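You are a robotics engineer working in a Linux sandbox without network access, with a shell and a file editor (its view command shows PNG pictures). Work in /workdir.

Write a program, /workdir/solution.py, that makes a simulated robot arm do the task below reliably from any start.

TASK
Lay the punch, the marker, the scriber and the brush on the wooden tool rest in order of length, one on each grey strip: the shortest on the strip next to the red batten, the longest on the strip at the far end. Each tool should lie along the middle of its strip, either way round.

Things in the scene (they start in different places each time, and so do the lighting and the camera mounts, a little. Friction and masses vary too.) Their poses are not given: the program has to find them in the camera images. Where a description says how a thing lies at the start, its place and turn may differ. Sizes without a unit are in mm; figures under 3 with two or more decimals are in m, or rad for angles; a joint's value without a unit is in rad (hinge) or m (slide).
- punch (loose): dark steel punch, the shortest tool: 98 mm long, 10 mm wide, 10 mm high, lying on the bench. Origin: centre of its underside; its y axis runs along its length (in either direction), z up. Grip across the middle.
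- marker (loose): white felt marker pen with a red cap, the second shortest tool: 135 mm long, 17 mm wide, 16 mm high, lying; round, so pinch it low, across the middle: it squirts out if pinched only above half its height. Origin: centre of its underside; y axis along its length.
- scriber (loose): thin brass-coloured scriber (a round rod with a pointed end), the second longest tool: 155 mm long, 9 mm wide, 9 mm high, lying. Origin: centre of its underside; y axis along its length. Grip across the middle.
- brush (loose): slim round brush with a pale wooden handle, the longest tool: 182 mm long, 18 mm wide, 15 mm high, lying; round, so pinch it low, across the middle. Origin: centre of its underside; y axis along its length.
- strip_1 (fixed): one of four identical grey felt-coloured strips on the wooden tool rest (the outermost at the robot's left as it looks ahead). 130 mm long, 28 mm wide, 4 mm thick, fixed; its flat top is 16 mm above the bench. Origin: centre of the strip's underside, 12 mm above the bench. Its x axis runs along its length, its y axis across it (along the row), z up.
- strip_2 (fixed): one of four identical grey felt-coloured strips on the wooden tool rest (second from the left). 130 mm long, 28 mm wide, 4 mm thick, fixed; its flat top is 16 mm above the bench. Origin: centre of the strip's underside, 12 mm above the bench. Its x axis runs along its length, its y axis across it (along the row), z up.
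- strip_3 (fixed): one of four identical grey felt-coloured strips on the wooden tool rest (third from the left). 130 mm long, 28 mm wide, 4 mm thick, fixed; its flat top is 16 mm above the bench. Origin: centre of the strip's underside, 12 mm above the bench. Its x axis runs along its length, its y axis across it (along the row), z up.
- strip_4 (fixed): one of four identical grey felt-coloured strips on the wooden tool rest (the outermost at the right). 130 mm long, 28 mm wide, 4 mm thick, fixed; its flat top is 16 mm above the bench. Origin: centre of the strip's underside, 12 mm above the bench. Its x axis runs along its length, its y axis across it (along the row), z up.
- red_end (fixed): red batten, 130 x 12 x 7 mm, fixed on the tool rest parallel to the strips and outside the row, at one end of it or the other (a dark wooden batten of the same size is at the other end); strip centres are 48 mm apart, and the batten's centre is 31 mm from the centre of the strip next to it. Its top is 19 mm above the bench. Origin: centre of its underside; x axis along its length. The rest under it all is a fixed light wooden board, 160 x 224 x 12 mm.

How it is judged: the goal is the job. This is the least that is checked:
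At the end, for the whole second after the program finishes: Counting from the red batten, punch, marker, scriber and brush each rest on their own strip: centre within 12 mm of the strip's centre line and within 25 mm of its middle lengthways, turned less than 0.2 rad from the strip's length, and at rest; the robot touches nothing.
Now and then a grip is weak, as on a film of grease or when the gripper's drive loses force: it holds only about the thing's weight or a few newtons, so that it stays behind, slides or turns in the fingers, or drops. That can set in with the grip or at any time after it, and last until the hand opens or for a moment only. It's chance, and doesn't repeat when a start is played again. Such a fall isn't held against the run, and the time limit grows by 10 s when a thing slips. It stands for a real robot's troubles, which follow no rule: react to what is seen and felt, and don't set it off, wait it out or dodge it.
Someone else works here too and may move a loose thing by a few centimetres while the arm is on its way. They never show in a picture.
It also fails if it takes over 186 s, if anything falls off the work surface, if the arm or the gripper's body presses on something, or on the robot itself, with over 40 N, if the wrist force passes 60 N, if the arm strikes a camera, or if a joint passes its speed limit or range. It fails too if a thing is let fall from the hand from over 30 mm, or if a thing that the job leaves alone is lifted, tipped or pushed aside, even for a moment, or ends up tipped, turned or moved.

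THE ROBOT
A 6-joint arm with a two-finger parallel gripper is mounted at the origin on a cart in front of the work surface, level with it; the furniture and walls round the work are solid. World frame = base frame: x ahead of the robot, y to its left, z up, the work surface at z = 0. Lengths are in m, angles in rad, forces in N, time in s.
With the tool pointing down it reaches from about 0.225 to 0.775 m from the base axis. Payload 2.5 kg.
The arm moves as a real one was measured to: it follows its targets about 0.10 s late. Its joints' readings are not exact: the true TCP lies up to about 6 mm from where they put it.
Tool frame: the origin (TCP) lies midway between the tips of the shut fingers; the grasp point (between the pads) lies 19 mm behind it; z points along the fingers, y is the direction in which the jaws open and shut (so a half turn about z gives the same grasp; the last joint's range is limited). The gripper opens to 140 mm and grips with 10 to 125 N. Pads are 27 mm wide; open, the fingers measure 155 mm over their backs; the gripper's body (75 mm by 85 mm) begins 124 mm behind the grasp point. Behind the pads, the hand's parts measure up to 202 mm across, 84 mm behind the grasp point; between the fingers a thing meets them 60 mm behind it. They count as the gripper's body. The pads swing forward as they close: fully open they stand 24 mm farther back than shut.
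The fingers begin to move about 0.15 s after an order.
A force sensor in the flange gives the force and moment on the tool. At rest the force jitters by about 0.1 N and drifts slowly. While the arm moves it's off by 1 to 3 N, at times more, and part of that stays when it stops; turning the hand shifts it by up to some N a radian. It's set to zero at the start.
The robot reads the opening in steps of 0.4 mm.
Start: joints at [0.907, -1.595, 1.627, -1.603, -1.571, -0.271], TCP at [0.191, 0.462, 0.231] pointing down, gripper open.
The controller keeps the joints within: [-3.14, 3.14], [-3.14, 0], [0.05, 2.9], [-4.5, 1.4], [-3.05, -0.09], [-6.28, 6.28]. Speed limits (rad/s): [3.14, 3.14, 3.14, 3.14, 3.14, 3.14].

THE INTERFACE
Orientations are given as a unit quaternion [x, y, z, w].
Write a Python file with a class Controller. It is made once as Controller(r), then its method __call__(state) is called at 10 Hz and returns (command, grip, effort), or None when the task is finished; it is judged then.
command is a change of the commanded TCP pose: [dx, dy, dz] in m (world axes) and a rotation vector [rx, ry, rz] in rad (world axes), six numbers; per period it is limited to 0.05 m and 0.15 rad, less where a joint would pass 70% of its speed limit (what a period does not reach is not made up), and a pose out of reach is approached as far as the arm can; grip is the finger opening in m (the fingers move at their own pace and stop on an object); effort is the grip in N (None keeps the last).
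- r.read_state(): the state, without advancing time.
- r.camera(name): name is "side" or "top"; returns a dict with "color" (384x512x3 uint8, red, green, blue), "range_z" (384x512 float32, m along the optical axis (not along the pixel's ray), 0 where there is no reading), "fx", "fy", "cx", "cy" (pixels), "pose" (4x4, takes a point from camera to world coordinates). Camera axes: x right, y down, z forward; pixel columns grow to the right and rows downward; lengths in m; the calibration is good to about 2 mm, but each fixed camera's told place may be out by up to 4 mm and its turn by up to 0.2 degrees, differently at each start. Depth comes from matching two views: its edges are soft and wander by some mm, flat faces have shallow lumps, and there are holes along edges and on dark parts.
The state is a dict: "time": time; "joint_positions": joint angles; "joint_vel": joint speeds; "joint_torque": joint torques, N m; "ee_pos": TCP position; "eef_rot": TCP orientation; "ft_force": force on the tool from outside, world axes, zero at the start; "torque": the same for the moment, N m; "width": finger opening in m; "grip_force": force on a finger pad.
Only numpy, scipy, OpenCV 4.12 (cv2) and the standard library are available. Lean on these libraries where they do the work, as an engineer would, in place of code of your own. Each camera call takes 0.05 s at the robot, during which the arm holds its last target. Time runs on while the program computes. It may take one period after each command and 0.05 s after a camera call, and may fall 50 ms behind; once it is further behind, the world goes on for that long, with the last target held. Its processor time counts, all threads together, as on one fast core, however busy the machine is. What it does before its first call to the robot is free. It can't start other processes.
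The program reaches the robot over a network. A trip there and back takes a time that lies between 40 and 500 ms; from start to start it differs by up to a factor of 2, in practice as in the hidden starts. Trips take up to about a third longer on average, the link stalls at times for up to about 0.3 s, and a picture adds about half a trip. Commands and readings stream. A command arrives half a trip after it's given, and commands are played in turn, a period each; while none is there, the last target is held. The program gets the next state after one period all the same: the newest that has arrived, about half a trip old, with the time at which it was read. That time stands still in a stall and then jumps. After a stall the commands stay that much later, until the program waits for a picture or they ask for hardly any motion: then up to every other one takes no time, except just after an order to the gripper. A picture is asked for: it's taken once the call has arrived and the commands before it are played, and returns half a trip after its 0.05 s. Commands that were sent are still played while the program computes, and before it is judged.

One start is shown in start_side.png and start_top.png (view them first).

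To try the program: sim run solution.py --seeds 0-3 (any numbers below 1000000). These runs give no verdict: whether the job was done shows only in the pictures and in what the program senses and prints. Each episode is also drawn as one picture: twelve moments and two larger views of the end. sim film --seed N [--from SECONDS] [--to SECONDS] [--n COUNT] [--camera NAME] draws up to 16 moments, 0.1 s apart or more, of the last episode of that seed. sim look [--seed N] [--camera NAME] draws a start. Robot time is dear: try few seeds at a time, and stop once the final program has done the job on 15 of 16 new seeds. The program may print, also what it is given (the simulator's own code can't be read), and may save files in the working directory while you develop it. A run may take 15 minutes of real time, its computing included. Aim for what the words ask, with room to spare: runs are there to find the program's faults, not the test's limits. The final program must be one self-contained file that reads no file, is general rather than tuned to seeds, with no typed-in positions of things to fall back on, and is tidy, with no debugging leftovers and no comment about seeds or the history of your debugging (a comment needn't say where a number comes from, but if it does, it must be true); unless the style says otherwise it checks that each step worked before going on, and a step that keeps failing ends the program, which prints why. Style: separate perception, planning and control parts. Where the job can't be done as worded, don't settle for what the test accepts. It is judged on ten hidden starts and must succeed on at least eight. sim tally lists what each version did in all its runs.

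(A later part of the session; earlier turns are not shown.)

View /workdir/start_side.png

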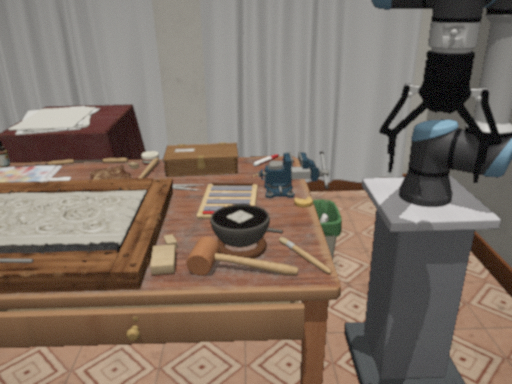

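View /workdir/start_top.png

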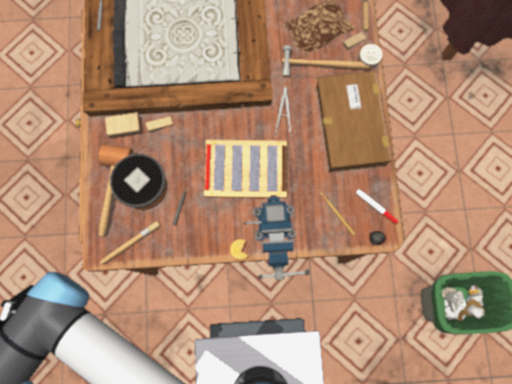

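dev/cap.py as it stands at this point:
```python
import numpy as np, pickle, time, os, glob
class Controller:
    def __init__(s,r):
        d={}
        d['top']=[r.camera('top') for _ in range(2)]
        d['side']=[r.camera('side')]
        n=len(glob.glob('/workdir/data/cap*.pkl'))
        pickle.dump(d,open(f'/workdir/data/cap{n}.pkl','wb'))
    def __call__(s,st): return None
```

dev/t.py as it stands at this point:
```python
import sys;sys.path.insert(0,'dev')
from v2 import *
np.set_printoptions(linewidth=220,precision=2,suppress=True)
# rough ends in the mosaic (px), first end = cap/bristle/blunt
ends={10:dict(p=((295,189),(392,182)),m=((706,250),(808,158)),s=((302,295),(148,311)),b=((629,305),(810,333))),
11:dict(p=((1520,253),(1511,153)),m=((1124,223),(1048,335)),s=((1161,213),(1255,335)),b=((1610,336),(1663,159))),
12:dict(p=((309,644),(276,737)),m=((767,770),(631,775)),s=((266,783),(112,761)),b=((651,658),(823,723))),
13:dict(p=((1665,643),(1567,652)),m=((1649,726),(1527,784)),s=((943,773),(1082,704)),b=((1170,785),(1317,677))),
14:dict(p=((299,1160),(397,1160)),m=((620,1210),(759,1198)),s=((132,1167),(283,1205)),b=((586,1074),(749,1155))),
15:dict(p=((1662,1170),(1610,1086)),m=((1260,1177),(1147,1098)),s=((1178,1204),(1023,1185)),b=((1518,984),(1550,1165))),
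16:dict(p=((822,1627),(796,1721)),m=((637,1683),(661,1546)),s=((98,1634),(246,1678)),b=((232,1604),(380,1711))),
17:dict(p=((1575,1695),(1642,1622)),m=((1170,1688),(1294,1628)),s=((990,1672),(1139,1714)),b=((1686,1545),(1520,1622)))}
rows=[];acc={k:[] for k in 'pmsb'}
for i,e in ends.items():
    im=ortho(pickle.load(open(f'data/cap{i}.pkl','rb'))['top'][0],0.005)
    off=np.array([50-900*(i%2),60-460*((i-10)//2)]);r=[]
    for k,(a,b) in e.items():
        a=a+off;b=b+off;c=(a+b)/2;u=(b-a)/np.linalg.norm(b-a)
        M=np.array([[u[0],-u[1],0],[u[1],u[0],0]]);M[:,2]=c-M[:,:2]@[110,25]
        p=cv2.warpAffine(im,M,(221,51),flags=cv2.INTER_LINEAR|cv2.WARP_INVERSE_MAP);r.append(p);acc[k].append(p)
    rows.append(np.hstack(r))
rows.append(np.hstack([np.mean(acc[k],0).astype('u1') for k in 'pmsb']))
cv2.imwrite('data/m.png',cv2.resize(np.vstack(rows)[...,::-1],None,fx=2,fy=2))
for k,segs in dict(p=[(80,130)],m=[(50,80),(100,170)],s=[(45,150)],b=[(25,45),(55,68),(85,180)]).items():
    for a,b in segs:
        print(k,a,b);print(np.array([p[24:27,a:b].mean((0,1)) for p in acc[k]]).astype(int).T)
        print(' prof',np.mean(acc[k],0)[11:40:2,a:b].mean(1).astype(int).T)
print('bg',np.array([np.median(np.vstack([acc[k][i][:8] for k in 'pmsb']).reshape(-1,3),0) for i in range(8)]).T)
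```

```bash
cd /workdir; cat > solution.py <<'E'
"""Lay four tools on the strips of the tool rest, shortest next to the red batten.

Perception  finds the rest, the tools and the obstacles in pictures of the top camera.
Planning    chooses where to look from, how to grip and which way to carry.
Control     streams the motions and feels for surfaces.
Controller  runs the job and checks each step.

Flat poses are arrays (x, y, yaw) in the world as the top camera sees it. The arm's
readings differ from that by an offset, which is measured at the start of the job.
"""
from dataclasses import dataclass

import cv2
import numpy as np
from scipy import ndimage, optimize, special
from scipy.spatial.transform import Rotation

cv2.setNumThreads(1)


# ======================================================================================
# What is known beforehand
# ======================================================================================

@dataclass(frozen=True)
class Tool:
    name: str
    length: float
    width: float
    height: float
    parts: tuple    # (from, to, width, colour) along the tool; the first is the main part


TOOLS = (   # in the order of their strips
    Tool("punch", 0.098, 0.010, 0.010, ((-0.049, 0.032, 0.009, (106, 102, 96)),
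                                        (0.032, 0.049, 0.006, (106, 102, 96)))),
    Tool("marker", 0.135, 0.017, 0.016, ((-0.023, 0.0675, 0.016, (240, 239, 235)),
                                         (-0.0675, -0.023, 0.014, (222, 50, 50)))),
    Tool("scriber", 0.155, 0.009, 0.009, ((-0.0775, 0.045, 0.0075, (208, 166, 90)),
                                          (0.045, 0.072, 0.003, (208, 166, 90)))),
    Tool("brush", 0.182, 0.018, 0.015, ((-0.037, 0.091, 0.013, (225, 180, 122)),
                                        (-0.060, -0.037, 0.014, (210, 206, 196)),
                                        (-0.091, -0.060, 0.016, (222, 192, 139)))),
)
BENCH_BRIGHTNESS = 120.0        # of the bench, in the light that the colours above hold for

BOARD_SIZE, BOARD_TOP = (0.160, 0.224), 0.012
STRIP_SIZE, STRIP_TOP, STRIP_PITCH = (0.130, 0.028), 0.016, 0.048
STRIP_PLACES = (np.arange(4) - 1.5) * STRIP_PITCH
BATTEN_SIZE, BATTEN_TOP, BATTEN_PLACE = (0.130, 0.012), 0.019, 1.5 * STRIP_PITCH + 0.031

REACH = (0.27, 0.765)
PAD_WIDTH, PAD_THICKNESS = 0.027, 0.0075
PERIOD = 0.1
TIME_LIMIT = 186.0


class Failure(Exception):
    """A step has failed for good."""


def wrap(angle, period=2 * np.pi):
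    return (angle + period / 2) % period - period / 2


def to_world(pose, points):
    """Points (..., 2) given in the frame of a flat pose (..., 3), in the world."""
    pose, points = np.asarray(pose), np.asarray(points)
    c, s = np.cos(pose[..., 2]), np.sin(pose[..., 2])
    return np.stack([pose[..., 0] + c * points[..., 0] - s * points[..., 1],
                     pose[..., 1] + s * points[..., 0] + c * points[..., 1]], -1)


def to_local(pose, points):
    return to_world([0.0, 0.0, -pose[2]], np.asarray(points) - pose[:2])


def shifted(pose, along=0.0, across=0.0, turn=0.0):
    return np.array([*to_world(pose, [along, across]), pose[2] + turn])


def rectangle_points(half_x, half_y, step):
    xs = np.linspace(-half_x, half_x, int(np.ceil(2 * half_x / step)) + 1)
    ys = np.linspace(-half_y, half_y, int(np.ceil(2 * half_y / step)) + 1)
    return np.stack(np.meshgrid(xs, ys), -1).reshape(-1, 2)


def hand_rotation(yaw, tilt=0.0):
    """Hand pointing down with its jaws across `yaw`; `tilt` swings the tips backwards."""
    return Rotation.from_euler("ZYX", [yaw, tilt, np.pi])


def pad_setback(opening):
    """How far the fingertips stand behind the TCP: they swing on links about 0.1 m long."""
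    link, shut = 0.1, -0.005
    return np.sqrt(link ** 2 - shut ** 2) - np.sqrt(link ** 2 - (shut + opening / 2) ** 2)


def arm_outline(tcp, eye):
    """Discs (x, y, radius) on the bench that the arm hides from a camera at `eye`.

    `tcp` is (n, 3), with the hand pointing down; the result is (n, discs, 3).
    """
    shoulder_z, upper, fore, side, wrist, hand = 0.1625, 0.425, 0.392, 0.133, 0.1, 0.343
    out = np.sqrt(tcp[:, 0] ** 2 + tcp[:, 1] ** 2 - side ** 2)
    base = np.arctan2(tcp[:, 1], tcp[:, 0]) - np.arctan2(side, out)
    z = tcp[:, 2]
    span = np.hypot(out - wrist, z + hand - shoulder_z)
    rise = np.arctan2(z + hand - shoulder_z, out - wrist) + np.arccos(
        np.clip((upper ** 2 + span ** 2 - fore ** 2) / (2 * upper * span), -1, 1))
    elbow, elbow_z = upper * np.cos(rise), shoulder_z + upper * np.sin(rise)
    links = (   # both ends as (outwards, leftwards, up), and the radius
        ((out, side, z + 0.01), (out, side, z + 0.07), 0.035),
        ((out, side, z + 0.11), (out, side, z + 0.17), 0.068),
        ((out, side, z + 0.20), (out, side, z + hand + 0.04), 0.047),
        ((out, side, z + hand), (out - wrist - 0.035, side, z + hand), 0.047),
        ((out - wrist, side, z + hand), (out - wrist, -0.025, z + hand), 0.047),
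        ((out - wrist, 0.0, z + hand), (elbow, 0.0, elbow_z), 0.052),
        ((elbow, 0.01, elbow_z), (elbow, -0.16, elbow_z), 0.068),
    )
    discs = []
    for a, b, radius in links:
        a, b = (np.stack(np.broadcast_arrays(*end), -1) for end in (a, b))
        for share in np.linspace(0, 1, int(np.linalg.norm(b - a, axis=1).max() / 0.03) + 2):
            p = a + share * (b - a)
            xy = to_world(np.stack([0 * base, 0 * base, base], -1), p[:, :2])
            scale = eye[2] / (eye[2] - p[:, 2:])
            discs.append(np.hstack([eye[:2] + (xy - eye[:2]) * scale, radius * scale]))
    return np.stack(discs, 1)


# ======================================================================================
# Perception
# ======================================================================================

class Grid:
    """Raster of the area in front of the robot; columns run along x and rows along y."""
    CELL = 0.002
    ORIGIN = np.array([0.2, -0.52])
    SHAPE = (520, 330)
    POINTS = ORIGIN + CELL * np.stack(np.mgrid[:SHAPE[0], :SHAPE[1]][::-1], -1)

    @classmethod
    def pixel(cls, xy):
        return (xy - cls.ORIGIN) / cls.CELL

    @classmethod
    def read(cls, image, xy):
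        index = np.rint(cls.pixel(xy)).astype(int)
        return image[index[..., 1].clip(0, cls.SHAPE[0] - 1),
                     index[..., 0].clip(0, cls.SHAPE[1] - 1)]

    @classmethod
    def rectangle(cls, pose, size, margin=0.0):
        corners = (np.array(size) / 2 + margin) * [[1, 1], [-1, 1], [-1, -1], [1, -1]]
        mask = np.zeros(cls.SHAPE, np.uint8)
        corners = np.rint(16 * cls.pixel(to_world(pose, corners))).astype(np.int32)
        return cv2.fillConvexPoly(mask, corners, 1, shift=4) > 0

    @classmethod
    def grow(cls, image, radius):
        size = 2 * round(radius / cls.CELL) + 1
        return cv2.dilate(image, cv2.getStructuringElement(cv2.MORPH_ELLIPSE, (size, size)))

    @classmethod
    def patch(cls, image, pose, along, across):
        """Cut-out of `image` in the frame of `pose`, sampled at `along` x `across`."""
        c, s = np.cos(pose[2]), np.sin(pose[2])
        u, v = cls.pixel(to_world(pose, [along[0], across[0]]))
        return cv2.warpAffine(image, np.array([[c, -s, u], [s, c, v]]), (len(along), len(across)),
                              flags=cv2.INTER_LINEAR | cv2.WARP_INVERSE_MAP)

    @classmethod
    def span(cls, half):
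        count = round(half / cls.CELL)
        return cls.CELL * np.arange(-count, count + 1)


class Picture:
    """One picture of the top camera, with its geometry."""

    def __init__(self, shot):
        self.colour, self.depth = shot["color"], shot["range_z"]
        self.focal = np.array([shot["fx"], shot["fy"]])
        self.centre = np.array([shot["cx"], shot["cy"]])
        self.axes, self.eye = shot["pose"][:3, :3], shot["pose"][:3, 3]

    def project(self, points):
        local = (points - self.eye) @ self.axes
        return local[..., :2] / local[..., 2:] * self.focal + self.centre

    def rectified(self, level):
        """Colours of the level plane z = `level`, on the grid."""
        points = np.dstack([Grid.POINTS, np.full(Grid.SHAPE, level)])
        return cv2.remap(self.colour, self.project(points).astype(np.float32), None,
                         cv2.INTER_CUBIC, borderMode=cv2.BORDER_REPLICATE)

    def relevel(self, pose, old, new):
        """Slide a flat pose along its line of sight from one height to another."""
        scale = (self.eye[2] - new) / (self.eye[2] - old)
        return np.array([*(self.eye[:2] + (pose[:2] - self.eye[:2]) * scale), pose[2]])

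    def cloud(self):
        depth = cv2.medianBlur(self.depth, 5)
        rows, columns = np.nonzero(depth > 0)
        rays = (np.stack([columns, rows], -1) - self.centre) / self.focal
        return (np.c_[rays, np.ones(len(rays))] * depth[rows, columns, None]) @ self.axes.T + self.eye

    def heights(self):
        """Height above the bench on the grid, and the mask of cells that the bench is under."""
        points = self.cloud()
        index = np.rint(Grid.pixel(points[:, :2])).astype(int)
        keep = ((index >= 0) & (index < Grid.SHAPE[::-1])).all(1) & (abs(points[:, 2] - 0.1) < 0.125)
        index, z = index[keep], points[keep, 2]
        z = z - np.median(z[abs(z) < 0.009])
        heights = np.full(Grid.SHAPE, -1.0, np.float32)
        np.maximum.at(heights, (index[:, 1], index[:, 0]), z)
        distance, nearest = ndimage.distance_transform_edt(heights < -0.5, return_indices=True)
        bench = ndimage.binary_fill_holes(distance <= 3)
        return np.where(bench, heights[tuple(nearest)], 0).clip(0).astype(np.float32), bench


def soft_band(x, low, high, blur=0.0024):
    """An interval as the camera's blur shows it."""
    return (special.ndtr((x - low) / blur) - special.ndtr((x - high) / blur)).astype(np.float32)


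def colour_features(rgb):
    """Brightness and two hue channels; a shadow changes little but the first."""
    mix = np.array([[0.17, 1.0, 0.0], [0.17, -1.0, 1.2], [0.17, 0.0, -1.2]], np.float32)
    return np.log(np.asarray(rgb, np.float32) + 20) @ mix


def climb(score, pose, step=(0.004, 0.003, 0.04)):
    """The best flat pose near `pose`, and its score."""
    def at(v):
        return shifted(pose, *(v * step))
    best = optimize.minimize(lambda v: -score(at(v)), np.zeros(3), method="Nelder-Mead", options={
        "initial_simplex": np.vstack([np.zeros(3), np.eye(3)]), "xatol": 0.05, "fatol": 1e-3,
        "maxfev": 120})
    return at(best.x), -best.fun


def find_rest(picture):
    """Flat pose of the rest, with the red batten towards -y of its frame."""
    image = picture.rectified(STRIP_TOP).astype(np.float32)
    yellow = image[..., 1] - image[..., 2] + 0.2 * image[..., 0]
    along, across = Grid.span(BOARD_SIZE[0] / 2 - 0.004), Grid.span(BATTEN_PLACE - 0.009)
    strips = sum(soft_band(across, y - STRIP_SIZE[1] / 2, y + STRIP_SIZE[1] / 2) for y in STRIP_PLACES)
    pattern = 1 - np.outer(strips, soft_band(along, -STRIP_SIZE[0] / 2, STRIP_SIZE[0] / 2))

    coarse, half = cv2.pyrDown(yellow), 32
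    kernel = cv2.pyrDown(pattern - pattern.mean())
    guesses = []
    for degrees in range(-90, 90, 5):
        middle = (np.array(kernel.shape[::-1]) - 1) / 2
        turn = cv2.getRotationMatrix2D(tuple(middle), -degrees, 1.0)
        turn[:, 2] += half - middle
        response = cv2.filter2D(coarse, -1, cv2.warpAffine(kernel, turn, (2 * half + 1,) * 2))
        _, peak, _, place = cv2.minMaxLoc(response)
        guesses.append((peak, *(Grid.ORIGIN + 2 * Grid.CELL * np.array(place)), np.radians(degrees)))

    def likeness(pose):
        return cv2.matchTemplate(Grid.patch(yellow, pose, along, across), pattern,
                                 cv2.TM_CCOEFF_NORMED)[0, 0]

    pose, score = climb(likeness, np.array(max(guesses)[1:]))
    red = image[..., 0] - image[..., 1]
    right, left = (np.median(Grid.patch(red, shifted(pose, across=y), Grid.span(0.05), Grid.span(0.002)))
                   for y in (-BATTEN_PLACE, BATTEN_PLACE))
    if score < 0.7 or abs(right - left) < 30:
        return None
    return pose if right > left else shifted(pose, turn=np.pi)


def find_fingertips(picture, tcp, rotation, opening):
    """Level shift from where the arm's readings put the fingertips to where they are seen."""
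    def silhouette(sign):
        corners = [[x, sign * (opening / 2 + y), -pad_setback(opening) - z]
                   for x in (-0.011, 0.011) for y in (0.0, 0.0065) for z in (0.0, 0.065)]
        return tcp + rotation.apply(corners)

    zoom, half, slack = 8, (16, 12), 6
    middle = picture.project(tcp + rotation.apply([0, 0, -0.005]))
    model = np.zeros((2 * half[1] * zoom + 1, 2 * half[0] * zoom + 1), np.float32)
    for sign in (-1, 1):
        outline = (picture.project(silhouette(sign)) - middle + half) * zoom
        cv2.fillConvexPoly(model, cv2.convexHull(np.rint(outline).astype(np.int32)), 1.0)
    model = cv2.GaussianBlur(model, (0, 0), 0.85 * zoom)

    # Divided by its surroundings, a black finger looks the same in light and in shade.
    grey = picture.colour.max(2).astype(np.float32)
    dark = 1 - grey / cv2.morphologyEx(grey, cv2.MORPH_CLOSE, np.ones((9, 9), np.uint8)).clip(1)
    dark *= np.clip((150 - grey) / 70, 0, 1)
    corner = middle - half - slack
    size = tuple(2 * (h + slack) * zoom + 1 for h in half)
    window = cv2.warpAffine(dark, np.array([[1 / zoom, 0, corner[0]], [0, 1 / zoom, corner[1]]]), size,
                            flags=cv2.INTER_CUBIC | cv2.WARP_INVERSE_MAP)
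    _, score, _, place = cv2.minMaxLoc(cv2.matchTemplate(window, model, cv2.TM_CCOEFF_NORMED))
    if score < 0.6:
        return None
    slope = (picture.project(tcp + 0.001 * np.eye(3)[:2]) - picture.project(tcp)).T / 0.001
    return np.linalg.solve(slope, np.array(place) / zoom - slack)


class ToolFinder:
    """Fits drawings of the tools to the difference between a picture and the empty scene."""
    MIN_SCORE = 0.55

    def __init__(self, features, background, usable, light):
        change = features - background
        for channel in range(3):    # take out broad changes, such as the shadow of the arm
            small = np.uint8((change[::2, ::2, channel] * usable[::2, ::2] * 200 + 128.5).clip(0, 255))
            broad = cv2.resize(cv2.medianBlur(small, 13), Grid.SHAPE[::-1])
            change[..., channel] -= (broad - np.float32(128)) / 200
        self.change, self.background, self.light = change, background, light
        self.weight = usable.astype(np.float32)

    def _scorer(self, tool):
        """Function of a pose: 1 for a perfect match, about 0 where nothing shows."""
        along, across = Grid.span(tool.length / 2 + 0.012), Grid.span(tool.width / 2 + 0.007)
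        cover = [np.outer(soft_band(across, -w / 2, w / 2), soft_band(along, a, b))[..., None]
                 for a, b, w, _ in tool.parts]
        paint = sum(c * colour_features(self.light * np.array(part[3])) for c, part in zip(cover, tool.parts))
        cover = sum(cover)

        def score(pose):
            weight = Grid.patch(self.weight, pose, along, across)[..., None]
            seen = Grid.patch(self.change, pose, along, across) * weight
            drawn = paint - cover * Grid.patch(self.background, pose, along, across)
            shown = drawn * weight
            hidden = np.vdot(drawn, drawn) - np.vdot(shown, shown)
            return 2 * np.vdot(seen, shown) / (np.vdot(seen, seen) + np.vdot(shown, shown) + hidden + 1e-6)
        return score

    def _candidates(self, tool, count=4):
        """Flat poses of bars with the size and colour of the tool's main part."""
        start, end, width, colour = tool.parts[0]
        drawn = colour_features(self.light * np.array(colour)) - self.background
        likeness = 2 * (self.change * drawn).sum(2) / ((self.change ** 2 + drawn ** 2).sum(2) + 0.01)
        likeness = cv2.pyrDown(likeness.clip(0) ** 2 * self.weight)
        axis = 2 * Grid.span((end - start) / 4 + 0.003)
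        offsets = np.stack(np.meshgrid(axis, axis), -1)
        angles = np.radians(np.arange(-90, 90, 5))
        responses = []
        for angle in angles:
            u, v = np.moveaxis(to_local(np.array([0, 0, angle]), offsets), -1, 0)
            length = soft_band(u, (start - end) / 2, (end - start) / 2)
            bar = length * soft_band(v, -width / 2, width / 2)
            sides = length * soft_band(abs(v), width / 2 + 0.004, width / 2 + 0.012)
            responses.append(cv2.filter2D(likeness, -1, bar / bar.sum() - sides / sides.sum()))
        best, which = np.max(responses, 0), np.argmax(responses, 0)
        for _ in range(count):
            column, row = cv2.minMaxLoc(best)[3]
            cv2.circle(best, (column, row), 7, -1.0, -1)
            yield np.array([*Grid.POINTS[2 * row, 2 * column], angles[which[row, column]]])

    def near(self, tool, pose):
        """Best fit close to `pose`, either way round: (pose, score)."""
        score = self._scorer(tool)
        return max((climb(score, shifted(pose, turn=turn)) for turn in (0, np.pi)), key=lambda f: f[1])

    def anywhere(self, tool):
        score = self._scorer(tool)
        main = sum(tool.parts[0][:2]) / 2
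        return max((climb(score, shifted(shifted(bar, turn=turn), along=-main))
                    for bar in self._candidates(tool) for turn in (0, np.pi)), key=lambda f: f[1])

    def claim(self, tool, pose):
        """Keep the pixels of a tool that has been found from being taken for another."""
        self.weight[Grid.rectangle(pose, (tool.length, tool.width), 0.002)] = 0


class Scene:
    """What is known of the bench: the rest, the tools and the heights of everything else."""
    LEVEL = 0.007       # pictures are rectified at the height of a tool lying on the bench
    EASIEST_FIRST = (TOOLS[1], TOOLS[3], TOOLS[2], TOOLS[0])

    def __init__(self, picture):
        """Survey a picture in which the arm hides nothing and the rest is empty."""
        self.eye = picture.eye
        self.rest = find_rest(picture)
        if self.rest is None:
            raise Failure("the tool rest and its red batten were not found")
        self.board = Grid.rectangle(self.rest, BOARD_SIZE)
        self.floor = np.where(self.board, BOARD_TOP, 0).astype(np.float32)
        for index in range(4):
            self.floor[Grid.rectangle(self.strip(index), STRIP_SIZE)] = STRIP_TOP
        for y in (-BATTEN_PLACE, BATTEN_PLACE):
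            self.floor[Grid.rectangle(shifted(self.rest, across=y), BATTEN_SIZE)] = BATTEN_TOP
        self.heights, self.bench = picture.heights()

        image = picture.rectified(self.LEVEL)
        self.light = np.median(image[self.bench & (self.heights < 0.005)].mean(1)) / BENCH_BRIGHTNESS
        self.background = colour_features(image)
        plain = colour_features(cv2.medianBlur(image, 23))
        low = self.bench & (self.heights < 0.04) & ~Grid.rectangle(self.rest, BOARD_SIZE, 0.005)
        finder = ToolFinder(self.background, plain, low, self.light)
        self.poses = {}
        for tool in self.EASIEST_FIRST:
            pose, score = finder.anywhere(tool)
            if score < finder.MIN_SCORE:
                raise Failure(f"the {tool.name} was not found")
            finder.claim(tool, pose)
            under = Grid.rectangle(pose, (tool.length, tool.width), 0.008) & low
            self.background[under] = plain[under]
            self.poses[tool] = picture.relevel(pose, self.LEVEL, 0.6 * tool.height)
        self._erase_tools(self.heights)

    def strip(self, index):
        return shifted(self.rest, across=STRIP_PLACES[index])

    def support(self, tool, pose):
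        """Height of the surface under the middle of a tool."""
        under = Grid.read(self.floor, to_world(pose, rectangle_points(0.3 * tool.length, 0.003, 0.003)))
        return float(np.percentile(under, 70))

    def _erase_tools(self, heights):
        """Depth shows the tools and the rest only roughly, so their known shapes stand in."""
        known = Grid.rectangle(self.rest, BOARD_SIZE, 0.008) & (heights < 0.042)
        for tool, pose in self.poses.items():
            if pose is not None:
                known |= Grid.rectangle(pose, (tool.length, tool.width), 0.008) & (heights < 0.02)
        heights[known] = 0

    def update(self, picture, tcp):
        """Take in a picture with the hand at `tcp`; returns the tools that were seen."""
        hidden = np.zeros(Grid.SHAPE, np.uint8)
        for x, y, radius in arm_outline(tcp[None], picture.eye)[0]:
            cv2.circle(hidden, np.rint(Grid.pixel(np.array([x, y]))).astype(int).tolist(),
                       round(radius / Grid.CELL), 1, -1)
        finder = ToolFinder(colour_features(picture.rectified(self.LEVEL)), self.background,
                            self.bench & (hidden == 0), self.light)
        seen, missing = {}, []
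        for tool in self.EASIEST_FIRST:
            pose = self.poses[tool]
            if pose is not None:
                if (hidden[Grid.rectangle(pose, (tool.length, tool.width))] > 0).mean() > 0.1:
                    finder.claim(tool, pose)
                    continue
                level = self.support(tool, pose) + 0.6 * tool.height
                pose, score = finder.near(tool, picture.relevel(pose, level, self.LEVEL))
                if score > 0.75:
                    finder.claim(tool, pose)
                    seen[tool] = pose
                    continue
            missing.append(tool)
        for tool in missing:
            pose, score = finder.anywhere(tool)
            self.poses[tool] = None
            if score > finder.MIN_SCORE:
                finder.claim(tool, pose)
                seen[tool] = pose
        for tool, pose in seen.items():
            self.poses[tool] = picture.relevel(pose, self.LEVEL, self.support(tool, pose) + 0.6 * tool.height)

        heights, bench = picture.heights()
        self._erase_tools(heights)
        fresh = bench & (Grid.grow(hidden, 0.024) == 0) & (heights < 0.04) & (self.heights < 0.04)
        self.heights[fresh] = heights[fresh]
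        return set(seen)

    def obstacles(self, but=None):
        """Heights of everything on the bench but one tool."""
        heights = np.maximum(np.where(self.heights > 0.008, self.heights + 0.006, 0), self.floor)
        for tool, pose in self.poses.items():
            if tool is not but and pose is not None:
                mask = Grid.rectangle(pose, (tool.length, tool.width))
                heights[mask] = np.maximum(heights[mask], self.support(tool, pose) + tool.height)
        return heights.astype(np.float32)

    def misfit(self, tool):
        """How a tool lies relative to its strip: along, across, turn."""
        strip, pose = self.strip(TOOLS.index(tool)), self.poses[tool]
        return np.array([*to_local(strip, pose[:2]), wrap(pose[2] - strip[2], np.pi)])


# ======================================================================================
# Planning
# ======================================================================================

@dataclass
class Grasp:
    pose: np.ndarray    # of the hand
    slide: float        # from the middle of the tool to the hand, along the hand's x axis
    opening: float
    surface: float      # height at which the fingertips should meet the bench or the rest


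def hand_shape(opening, step):
    """Sample points (x, y, height above the fingertips) of the underside of the hand."""
    tiers = ((PAD_WIDTH / 2, opening / 2 + PAD_THICKNESS, 0.0),
             (PAD_WIDTH / 2, opening / 2 + 0.013, 0.033),
             (0.02, opening / 2 + 0.033, 0.06),
             (0.038, max(0.068, opening / 2 + 0.033), 0.125))
    points = [rectangle_points(x, y, step) for x, y, _ in tiers]
    return np.vstack([np.c_[p, np.full(len(p), tier[2])] for p, tier in zip(points, tiers)])


def tool_shape(tool, slide, step):
    points = rectangle_points(tool.length / 2, 0.0, step) - [slide, 0.0]
    return np.c_[points, np.zeros(len(points))]


def lowest_level(heights, poses, shape):
    """Height at which `shape`, put at each of the flat poses, would come to rest."""
    under = Grid.read(heights, to_world(np.asarray(poses)[..., None, :], shape[:, :2]))
    return (under - shape[:, 2]).max(-1)


class Clearance:
    """Sideways distance from a shape, lowered to a given height, to what stands in its way."""

    def __init__(self, heights, level):
        self.heights, self.level, self.maps = heights, level, {}

    def __call__(self, pose, shape):
        room = np.inf
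        for tier in np.unique(shape[:, 2]):
            if tier not in self.maps:
                free = np.uint8(self.heights <= self.level + tier + (0.0045 if tier == 0 else -0.004))
                self.maps[tier] = Grid.CELL * (cv2.distanceTransform(free, cv2.DIST_L2, 5)
                                               - cv2.distanceTransform(1 - free, cv2.DIST_L2, 5))
            room = min(room, Grid.read(self.maps[tier], to_world(pose, shape[shape[:, 2] == tier, :2])).min())
        return room


def plan_grasp(scene, tool):
    """Grip across the middle, giving up some opening or centring only to keep clear of things."""
    pose = scene.poses[tool]
    support = scene.support(tool, pose)
    clearance = Clearance(scene.obstacles(but=tool), support)
    options = []
    for play in (0.012, 0.009, 0.006):
        opening = tool.width + 2 * play
        shape = hand_shape(opening, 0.004)
        for slide in np.linspace(-0.2, 0.2, 11) * tool.length:
            room = clearance(shifted(pose, along=slide), shape)
            options.append((min(room, 0.012) + 0.6 * play - 0.2 * abs(slide), room, slide, opening))
    _, room, slide, opening = max(options)
    if room < -0.004:
        return None
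    hand = shifted(pose, along=slide)
    tips = np.vstack([rectangle_points(PAD_WIDTH / 2, PAD_THICKNESS / 2, 0.003)
                      + [0, side * (opening + PAD_THICKNESS) / 2] for side in (-1, 1)])
    surface = float(Grid.read(scene.floor, to_world(hand, tips)).max())
    yaw = wrap(hand[2], np.pi)
    return Grasp(np.array([*hand[:2], yaw]), slide * np.cos(yaw - hand[2]), opening, surface)


def plan_spot(scene, tool):
    """Where to lay a tool: the middle of its strip, moved along only if an end has no room."""
    strip = scene.strip(TOOLS.index(tool))
    clearance = Clearance(scene.obstacles(but=tool), STRIP_TOP)
    shape = tool_shape(tool, 0.0, 0.004)
    room, _, along = max((min(clearance(shifted(strip, along=a), shape), 0.012), -abs(a), a)
                         for a in np.linspace(-0.012, 0.012, 9))
    return shifted(strip, along=along), room > 0


def joined(corners, step=0.015, turn_step=0.12):
    """Flat poses at short intervals along straight lines through `corners`."""
    legs = [np.linspace(a, b, 1 + int(max(np.linalg.norm((b - a)[:2]) / step, abs(b[2] - a[2]) / turn_step)),
                        endpoint=False) for a, b in zip(corners, corners[1:])]
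    return np.vstack(legs + [corners[-1]])


def with_heights(poses, levels, start_z, end_z):
    """Path (x, y, z, yaw) that rises straight up, keeps above `levels` and sinks straight down."""
    levels = ndimage.maximum_filter1d(levels, 5, mode="nearest")
    levels[0], levels[-1] = max(levels[0], start_z), max(levels[-1], end_z)
    steps = abs(np.subtract.outer(np.arange(len(levels)), np.arange(len(levels))))
    levels = (levels - 0.015 * steps).max(1)
    path = np.c_[poses[:, :2], levels, poses[:, 2]]
    path = np.vstack([path[0], path, path[-1]])
    path[0, 2], path[-1, 2] = start_z, end_z
    return path


def plan_travel(scene, start, goal, opening):
    """Path of the empty hand between two places (x, y, z, yaw)."""
    poses = joined([start[[0, 1, 3]], goal[[0, 1, 3]]])
    levels = lowest_level(Grid.grow(scene.obstacles(), 0.016), poses, hand_shape(opening, 0.015))
    return with_heights(poses, np.maximum(levels, 0.02) + 0.03, start[2], goal[2])


def plan_carry(scene, tool, slide, start, spot, end_z):
    """Path that keeps the tool low and over free bench, where it can be fetched if it drops."""
    heights = scene.obstacles(but=tool)
    grown = Grid.grow(heights, 0.012)
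    hazard = np.maximum(cv2.blur(Grid.grow(heights, 0.016), (15, 15)),
                        0.1 * cv2.blur(np.float32(~scene.bench), (31, 31)))
    load = tool_shape(tool, slide, 0.016)
    shape = np.vstack([load, hand_shape(tool.width, 0.02)])
    begin = start[[0, 1, 3]]
    routes = []
    turn = wrap(spot[2] - begin[2], np.pi)
    for yaw in begin[2] + np.array([turn, turn - np.copysign(np.pi, turn)]):
        end = shifted(np.array([*spot[:2], yaw]), along=slide)
        routes.append([begin, end])
        for xy in (begin[:2] + end[:2]) / 2 + rectangle_points(0.12, 0.16, 0.04):
            if REACH[0] < np.linalg.norm(xy) < REACH[1]:
                routes += [[begin, np.array([*xy, via]), end] for via in np.linspace(begin[2], yaw, 3)]

    def cost(route):
        poses = joined(route, 0.025, 0.2)
        risk = lowest_level(hazard, poses, load)
        return (0.012 + (risk - 0.02).clip(0)).sum()

    def full_cost(route):
        return cost(route) + 2 * lowest_level(grown, joined(route), shape).max()

    poses = joined(min(sorted(routes, key=cost)[:25], key=full_cost))
    levels = np.maximum(lowest_level(grown, poses, shape), 0.02) + 0.022
    return with_heights(poses, levels, start[2], end_z)


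def plan_view(scene, targets, near, yaw, opening):
    """The place (x, y, z, yaw) closest to `near` at which the arm hides none of `targets`."""
    xy = near + rectangle_points(0.45, 0.6, 0.025)
    radius = np.linalg.norm(xy, axis=1)
    xy = xy[(radius > 0.36) & (radius < 0.7) & (xy[:, 0] > 0.25) & (abs(xy[:, 1]) < 0.48)]
    levels = lowest_level(Grid.grow(scene.obstacles(), 0.016), np.c_[xy, np.full(len(xy), yaw)],
                          hand_shape(opening, 0.015))
    places = np.c_[xy, np.maximum(levels, 0.025) + 0.035]
    discs = arm_outline(places, scene.eye)
    gaps = np.min([(np.linalg.norm(discs[..., :2] - target, axis=-1) - discs[..., 2]).min(1)
                   for target in targets], 0)
    cost = np.linalg.norm(places - [*near, 0.0], axis=1) + 20 * (0.012 - gaps).clip(0)
    return np.array([*places[cost.argmin()], yaw])


# ======================================================================================
# Control
# ======================================================================================

class Arm:
    """Motions as generators that yield one command per period."""
    GRIP_FORCE = 30.0
    TURN_RATE = 1.1

    def __init__(self, state):
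        self.state = state
        self.offset = np.zeros(3)   # what the arm reads less where the TCP is in the scene
        self.target = np.array(state["ee_pos"], float)
        self.rotation = Rotation.from_quat(state["eef_rot"])
        self.yaw = self.rotation.as_euler("ZYX")[0]
        self.opening = state["width"]

    @property
    def place(self):
        """Commanded (x, y, z, yaw) in the scene."""
        return np.array([*(self.target - self.offset), self.yaw])

    def _command(self, target=None, rotation=None):
        target = self.target if target is None else np.array(target)
        rotation = self.rotation if rotation is None else rotation
        change = np.r_[target - self.target, (rotation * self.rotation.inv()).as_rotvec()]
        self.target, self.rotation = target, rotation
        return change, self.opening, self.GRIP_FORCE

    def hold(self, periods):
        for _ in range(periods):
            yield self._command()

    def settle(self, tolerance=0.0005):
        for _ in range(30):
            turn = (Rotation.from_quat(self.state["eef_rot"]) * self.rotation.inv()).magnitude()
            if np.linalg.norm(self.state["ee_pos"] - self.target) < tolerance and turn < 0.01:
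                return
            yield self._command()
        raise Failure("the arm does not reach its target")

    def follow(self, path, speed, stop=lambda: False):
        """Run along places (x, y, z, yaw); returns False if `stop` cut that short."""
        steps = np.diff(path, axis=0)
        times = np.r_[0, np.cumsum(np.max([np.linalg.norm(steps[:, :3], axis=1) / speed,
                                           abs(steps[:, 2]) / 0.15,
                                           abs(steps[:, 3]) / self.TURN_RATE], 0) + 1e-9)]
        ticks = np.arange(-2, times[-1] / PERIOD + 3) * PERIOD
        places = np.stack([np.interp(ticks, times, column) for column in path.T], -1)
        for place in ndimage.uniform_filter1d(places, 3, axis=0, mode="nearest")[2:]:
            if stop():
                return False
            self.yaw = place[3]
            yield self._command(place[:3] + self.offset, hand_rotation(self.yaw))
        return True

    def go_to_height(self, z, speed=0.1):
        yield from self.follow(np.array([self.place, [*self.place[:2], z, self.yaw]]), speed)

    def tilt(self, start, end):
        for angle in start + (end - start) * (1 - np.cos(np.linspace(0, np.pi, 9)[1:])) / 2:
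            yield self._command(rotation=hand_rotation(self.yaw, angle))

    def feel_down(self, careful_z, lowest_z, force=3.0):
        """Sink until something pushes back; returns the height of that touch, or None.

        The readings come late, so the target is never more than a short lead below the last
        of them. That bounds the force of the touch whatever the link's delay is.
        """
        yield from self.settle()
        rest = self.state["ft_force"][2]
        for _ in range(150):
            z = self.state["ee_pos"][2] - self.offset[2]
            if self.state["ft_force"][2] - rest > force:
                yield self._command([*self.target[:2], z + self.offset[2] + 0.0003])
                return z
            if z < lowest_z + 0.0003:
                break
            commanded = self.place[2]
            step, lead = (0.0008, 0.003) if commanded > careful_z else (0.0004, 0.0017)
            drop = commanded - max(commanded - step, z - lead, lowest_z)
            yield self._command(self.target - [0, 0, max(drop, 0.0)])
        return None

    def move_fingers(self, opening, step=0.007):
        while abs(self.opening - opening) > 1e-9:
            self.opening += np.clip(opening - self.opening, -step, step)
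            yield self._command()

    def grip(self, tool):
        """Close on a tool; returns whether it is held firmly."""
        before = self.state["width"]
        yield from self.move_fingers(0.0)
        last, still = self.state, 0
        for _ in range(25):
            yield self._command()
            if self.state["time"] > last["time"]:
                width = self.state["width"]
                still = still + 1 if width < before - 0.002 and abs(width - last["width"]) < 0.0005 else 0
                last = self.state
            if still >= 3:
                break
        return self.holds(tool) and self.state["grip_force"] > 0.4 * self.GRIP_FORCE

    def holds(self, tool):
        return 0.45 * tool.width < self.state["width"] < tool.width + 0.005

    def release(self, opening):
        self.opening = self.state["width"]
        yield from self.move_fingers(opening, 0.004)
        for _ in range(25):
            if self.state["width"] > opening - 0.004:
                return
            yield self._command()
        raise Failure("the fingers do not open")


# ======================================================================================
# The job
# ======================================================================================

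class Controller:
    TRAVEL_SPEED, CARRY_SPEED = 0.35, 0.2
    TRAVEL_OPENING = 0.04
    TIP_GAP = 0.001                             # under the fingertips while they grip
    WELL_LAID = np.array([0.017, 0.007, 0.11])  # along, across, turn
    TRIES = 5
    TIME_PER_TOOL = 22.0

    def __init__(self, robot):
        self.robot = robot
        self.arm = Arm(robot.read_state())
        self.scene = None
        self.job = self._run()

    def __call__(self, state):
        self.arm.state = state
        return next(self.job, None)

    def _say(self, text):
        print(f"{self.arm.state['time']:6.1f} s  {text}")

    def _run(self):
        try:
            self._survey()
            yield from self._calibrate()
            yield from self._lay_all()
            self._say("done: all four tools lie on their strips")
        except Failure as failure:
            self._say(f"gave up: {failure}")

    # ---- seeing ----

    def _survey(self):
        for tries_left in (2, 1, 0):
            try:
                self.scene = Scene(Picture(self.robot.camera("top")))
                return
            except Failure:
                if not tries_left:
                    raise

    def _travel(self, goal, opening):
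        path = plan_travel(self.scene, self.arm.place, goal, max(opening, self.arm.opening))
        self.arm.opening = opening
        yield from self.arm.follow(path, self.TRAVEL_SPEED)

    def _look(self, targets, near, yaw):
        """Move just far enough from `near` to show `targets`; returns the tools seen."""
        view = plan_view(self.scene, targets, near, yaw, self.TRAVEL_OPENING)
        yield from self._travel(view, min(self.arm.opening, self.TRAVEL_OPENING))
        yield from self.arm.hold(1)
        return self.scene.update(Picture(self.robot.camera("top")), view[:3])

    def _find(self, tool, around):
        """Get a fresh pose of a tool: from close by if possible, else with more and more in view."""
        pose = self.scene.poses[tool]
        views = []
        if pose is not None:
            around = pose[:2]
            views.append(to_world(pose, rectangle_points(tool.length / 2 + 0.015, 0.02, 0.02)))
        views.append(around + rectangle_points(0.12, 0.12, 0.04))
        views.append(Grid.POINTS[::20, ::20][self.scene.bench[::20, ::20]])
        yaw = self.arm.yaw if pose is None else wrap(pose[2], np.pi)
        for targets in views:
            if tool in (yield from self._look(targets, around, yaw)):
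                return True
        return False

    def _inspect_rest(self):
        targets = to_world(self.scene.rest, rectangle_points(0.11, 0.1, 0.04))
        yield from self._look(targets, self.arm.place[:2], self.arm.yaw)

    # ---- hand and eye ----

    def _calibrate(self):
        """Measure the arm's offset at the rest: sideways by sight, in height by touch."""
        arm, rest = self.arm, self.scene.rest
        yaw, opening = wrap(rest[2], np.pi), STRIP_PITCH - PAD_THICKNESS
        for along, tilt in ((-0.015, 0.45), (0.015, 0.4), (-0.03, 0.55)):
            place = shifted(np.array([*rest[:2], yaw]), along=along)
            yield from self._travel(np.array([*place[:2], 0.05, yaw]), opening)
            yield from arm.tilt(0.0, tilt)
            yield from arm.hold(3)
            picture = Picture(self.robot.camera("top"))
            shift = find_fingertips(picture, arm.target, arm.rotation, opening)
            yield from arm.tilt(tilt, 0.0)
            if shift is not None:
                break
        else:
            raise Failure("the fingertips were not seen")
        arm.offset[:2] = -shift

        expected = STRIP_TOP - pad_setback(opening)     # one finger on each middle strip
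        yield from arm.follow(np.array([arm.place, [*place[:2], expected + 0.009, yaw]]), 0.1)
        touch = yield from arm.feel_down(np.inf, expected - 0.009)
        if touch is None:
            raise Failure("the rest was not felt where it was seen")
        arm.offset[2] = touch - expected
        sight = (arm.target - picture.eye) / (arm.target - picture.eye)[2]
        arm.offset[:2] += arm.offset[2] * sight[:2]     # the fingertips were seen that much lower

    # ---- handling ----

    def _pick(self, tool):
        """Grip a tool where it was last seen; returns the grasp, or None."""
        arm = self.arm
        grasp = plan_grasp(self.scene, tool)
        if grasp is None or not REACH[0] < np.linalg.norm(grasp.pose[:2]) < REACH[1]:
            self._say(f"no room to grip the {tool.name}")
            return None
        expected = grasp.surface - pad_setback(grasp.opening)
        above = max(grasp.surface, self.scene.support(tool, self.scene.poses[tool])) + tool.height + 0.004
        yield from self._travel(np.array([*grasp.pose[:2], above, grasp.pose[2]]), grasp.opening)
        touch = yield from arm.feel_down(expected + 0.002, expected - 0.009)
        if touch is None or touch > expected + 0.005:
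            self._say(f"the fingers did not come down beside the {tool.name}")
            return None
        yield from arm.go_to_height(touch + pad_setback(grasp.opening) + self.TIP_GAP)
        if (yield from arm.grip(tool)):
            return grasp
        self._say(f"no firm grip on the {tool.name}")
        yield from arm.release(grasp.opening)
        return None

    def _put(self, tool, grasp):
        """Carry the gripped tool to its strip, set it down and let go."""
        arm, scene = self.arm, self.scene
        spot, _ = plan_spot(scene, tool)
        expected = STRIP_TOP + self.TIP_GAP + max(grasp.surface - scene.support(tool, scene.poses[tool]), 0)
        path = plan_carry(scene, tool, grasp.slide, arm.place, spot, expected + 0.007)
        scene.poses[tool] = None
        if (yield from arm.follow(path, self.CARRY_SPEED, stop=lambda: not arm.holds(tool))):
            yield from arm.feel_down(expected + 0.002, expected - 0.004)
        if not arm.holds(tool):
            self._say(f"the {tool.name} slipped out of the fingers")
            return False
        yield from arm.hold(1)
        yield from arm.release(arm.state["width"] + 0.012)
        yield from arm.go_to_height(arm.place[2] + 0.02, 0.06)
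        scene.poses[tool] = spot
        return True

    def _lay_all(self):
        scene, arm = self.scene, self.arm
        tries = dict.fromkeys(TOOLS, 0)
        last_known = {tool: scene.poses[tool][:2] for tool in TOOLS}
        inspected = False
        while True:
            waiting = [tool for tool in TOOLS if not self._is_laid(tool)]
            if not waiting and inspected:
                return
            if not waiting:
                yield from self._inspect_rest()
                inspected = True
                continue
            tool = min(waiting, key=lambda t: (tries[t] >= self.TRIES, *self._priority(t)))
            if tries[tool] >= self.TRIES or arm.state["time"] > TIME_LIMIT - self.TIME_PER_TOOL:
                yield from arm.go_to_height(max(arm.place[2], 0.06))
                raise Failure(("out of tries" if tries[tool] >= self.TRIES else "out of time")
                              + " with these not laid: " + ", ".join(t.name for t in waiting))
            tries[tool] += 1
            if not (yield from self._find(tool, last_known[tool])):
                self._say(f"the {tool.name} is not to be seen")
                continue
            if self._is_laid(tool):
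                continue
            inspected = False
            last_known[tool] = scene.poses[tool][:2]
            grasp = yield from self._pick(tool)
            if grasp is not None:
                if (yield from self._put(tool, grasp)):
                    self._say(f"laid the {tool.name}")
                last_known[tool] = arm.state["ee_pos"][:2] - arm.offset[:2]

    def _is_laid(self, tool):
        return self.scene.poses[tool] is not None and (abs(self.scene.misfit(tool)) < self.WELL_LAID).all()

    def _priority(self, tool):
        """Lost tools come first, then those whose strip is free, the nearest of them first."""
        pose = self.scene.poses[tool]
        if pose is None:
            return 0, 0.0
        return 1 if plan_spot(self.scene, tool)[1] else 2, np.linalg.norm(pose[:2] - self.arm.place[:2])
E
cat > dev/p.py <<'E'
import sys,pickle,time,glob;sys.path.insert(0,'.')
from solution import *
import solution as S
np.set_printoptions(precision=3,suppress=True,linewidth=200)
oc=S.climb;rec=[]
def cl(*a,**k):
    r=oc(*a,**k);rec.append(r);return r
S.climb=cl
ims=[]
def draw(sc,pic):
    im=pic.rectified(.007)[...,::-1].copy()
    def pl(p,s,c):
        q=to_world(p,np.array(s)/2*[[1,1],[-1,1],[-1,-1],[1,-1]]);cv2.polylines(im,[np.rint(Grid.pixel(q)*16).astype('i4')],True,c,1,cv2.LINE_AA,4)
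    ob=sc.obstacles(); cv2.drawContours(im,cv2.findContours(np.uint8(ob>.005),cv2.RETR_LIST,1)[0],-1,(255,255,0),1)
    for t,c in zip(TOOLS,[(255,0,0),(0,255,0),(255,0,255),(0,0,255)]):
        if sc.poses[t] is not None: pl(sc.poses[t],(t.length+.008,t.width+.012),c)
    pl(sc.strip(0),STRIP_SIZE,(255,0,0))
    return im
if __name__=='__main__':
  for f in sorted(glob.glob('data/cap*.pkl'),key=lambda s:int(s[8:-4])):
    d=pickle.load(open(f,'rb'));pic=Picture(d['top'][0]);rec.clear();t=time.process_time()
    try: sc=Scene(pic)
    except Failure as e: print(f,e,[round(float(r[1]),2) for r in rec]);continue
    t1=time.process_time()-t;s=''
    for k in range(4):
        r=sorted(rec[1+8*k:9+8*k],key=lambda x:-x[1]);o=[x[1] for x in r if np.linalg.norm(x[0][:2]-r[0][0][:2])>.05]
        s+=f' | {r[0][1]:.2f} {max(o+[0]):.2f}'
    p0=dict(sc.poses);t=time.process_time();r0=rec[0][1];sc.update(Picture(d['top'][1]),np.array([.19,.46,.23]));t2=time.process_time()-t
    im=draw(sc,pic);gs=[];t=time.process_time()
    for tl in TOOLS:
        g=plan_grasp(sc,tl)
        if g is None: gs.append(None);continue
        sp,ok=plan_spot(sc,tl);path=plan_carry(sc,tl,g.slide,np.array([*g.pose[:2],0,g.pose[2]]),sp,.02)
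        gs.append((round(g.slide*1e3),round((g.opening-tl.width)*500),int(path[:,2].max()*1e3),round(to_local(sc.rest,sp[:2])[0]*1e3)))
        cv2.polylines(im,[np.rint(Grid.pixel(path[:,:2])).astype('i4')],False,(255,255,255),1)
    print(f[5:],f'{t1:.2f} {t2:.2f} {(time.process_time()-t)/4:.2f} rest {r0:.2f}',s,round(max(np.linalg.norm(p0[t][:2]-sc.poses[t][:2]) for t in TOOLS)*1e3,1),gs)
    ims.append(cv2.rotate(im,cv2.ROTATE_90_COUNTERCLOCKWISE)[20:290,::-1][:,20:500])
  while len(ims)%4: ims.append(ims[0]*0)
  cv2.imwrite('data/m.png',np.vstack([np.hstack(ims[i:i+4]) for i in range(0,len(ims),4)]))
E
OMP_NUM_THREADS=1 python3 dev/p.py
```

View /workdir/data/m.png

```text
cap0.pkl 3.78 0.23 0.09 rest 0.99  | 0.97 0.49 | 0.91 0.68 | 0.88 0.00 | 0.92 0.61 1.9 [(0, 12, 41, 0), (0, 12, 41, 0), (0, 12, 48, 0), (0, 12, 56, -12)]
cap1.pkl 3.55 0.23 0.10 rest 1.00  | 0.95 0.22 | 0.91 0.65 | 0.92 0.74 | 0.92 0.66 0.7 [(0, 12, 41, 0), (0, 12, 41, 0), (0, 12, 41, 0), (0, 12, 41, 0)]
cap2.pkl 3.43 0.20 0.09 rest 0.99  | 0.94 0.23 | 0.91 0.68 | 0.93 0.72 | 0.84 0.65 0.4 [(0, 12, 41, 0), (0, 12, 41, 0), (0, 6, 41, 0), (0, 12, 58, -12)]
cap3.pkl 3.48 0.19 0.09 rest 0.99  | 0.97 0.52 | 0.91 0.65 | 0.92 0.00 | 0.90 0.65 0.8 [(0, 12, 41, 0), (0, 12, 41, 0), (0, 12, 41, 0), (0, 6, 41, 0)]
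cap4.pkl 3.41 0.20 0.09 rest 0.99  | 0.96 0.24 | 0.86 0.67 | 0.92 0.74 | 0.90 0.61 0.6 [(0, 9, 41, 0), (0, 12, 41, 0), (0, 12, 41, 0), (0, 12, 41, 0)]
cap5.pkl 3.46 0.21 0.09 rest 0.99  | 0.96 0.23 | 0.89 0.65 | 0.92 0.72 | 0.94 0.65 25.9 [(0, 12, 41, 0), (0, 12, 41, 0), (0, 12, 45, 0), (0, 12, 41, 0)]
cap6.pkl 3.43 0.19 0.09 rest 0.99  | 0.96 0.40 | 0.90 0.64 | 0.93 0.70 | 0.93 0.64 0.4 [(0, 9, 41, 0), (0, 12, 41, 0), (31, 12, 41, 0), (7, 12, 41, 0)]
cap7.pkl 3.50 0.20 0.09 rest 1.00  | 0.95 0.21 | 0.89 0.66 | 0.93 0.71 | 0.94 0.53 0.8 [(0, 12, 41, 0), (0, 12, 41, 0), (0, 12, 41, 0), (0, 12, 41, 0)]
cap8.pkl 3.44 0.19 0.09 rest 0.99  | 0.96 0.50 | 0.91 0.65 | 0.92 0.00 | 0.92 0.36 0.2 [(0, 12, 41, 0), (0, 12, 41, 0), (-6, 9, 41, 0), (0, 12, 41, 0)]
cap9.pkl 3.52 0.20 0.09 rest 1.00  | 0.96 0.23 | 0.90 0.62 | 0.92 0.75 | 0.92 0.69 1.5 [(0, 12, 41, 0), (0, 9, 41, 0), (0, 12, 41, 0), (0, 12, 47, 0)]
cap10.pkl 3.48 0.93 0.07 rest 0.99  | 0.96 0.22 | 0.68 0.00 | 0.93 0.59 | 0.85 0.62 1.3 [(0, 12, 41, 0), (0, 9, 41, 0), (0, 12, 41, 0), None]
cap11.pkl 3.59 0.21 0.08 rest 0.97  | 0.93 0.25 | 0.89 0.74 | 0.93 0.00 | 0.94 0.63 0.2 [(0, 12, 41, 0), (0, 12, 41, 0), (0, 12, 41, 0), (0, 12, 41, 0)]
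cap12.pkl 3.44 0.19 0.09 rest 1.00  | 0.93 0.21 | 0.91 0.66 | 0.89 0.00 | 0.92 0.58 0.2 [(0, 12, 41, 0), (0, 12, 41, 0), (0, 12, 41, 0), (0, 12, 41, 0)]
cap13.pkl 3.41 0.20 0.09 rest 0.99  | 0.95 0.24 | 0.91 0.69 | 0.93 0.00 | 0.94 0.65 0.2 [(0, 12, 41, 0), (0, 12, 41, 0), (0, 12, 41, 0), (0, 12, 41, 0)]
cap14.pkl 3.44 0.20 0.09 rest 0.99  | 0.97 0.52 | 0.88 0.67 | 0.93 0.00 | 0.94 0.67 1.0 [(0, 12, 41, 0), (0, 12, 45, 0), (0, 12, 41, 0), (0, 12, 45, 0)]
cap15.pkl 3.45 0.21 0.09 rest 1.00  | 0.93 0.23 | 0.91 0.64 | 0.94 0.75 | 0.94 0.66 0.3 [(0, 12, 41, 0), (0, 12, 41, 0), (0, 12, 41, 0), (-15, 12, 41, 0)]
cap16.pkl 3.61 0.19 0.09 rest 0.99  | 0.94 0.24 | 0.89 0.62 | 0.94 0.00 | 0.92 0.62 0.2 [(0, 12, 47, 0), (0, 12, 41, 0), (0, 12, 41, 0), (0, 12, 41, 0)]
cap17.pkl 3.54 0.23 0.10 rest 1.00  | 0.97 0.22 | 0.92 0.65 | 0.90 0.00 | 0.91 0.64 2.0 [(0, 12, 41, 0), (0, 12, 41, 0), (0, 12, 41, 0), (7, 12, 41, 0)]
```

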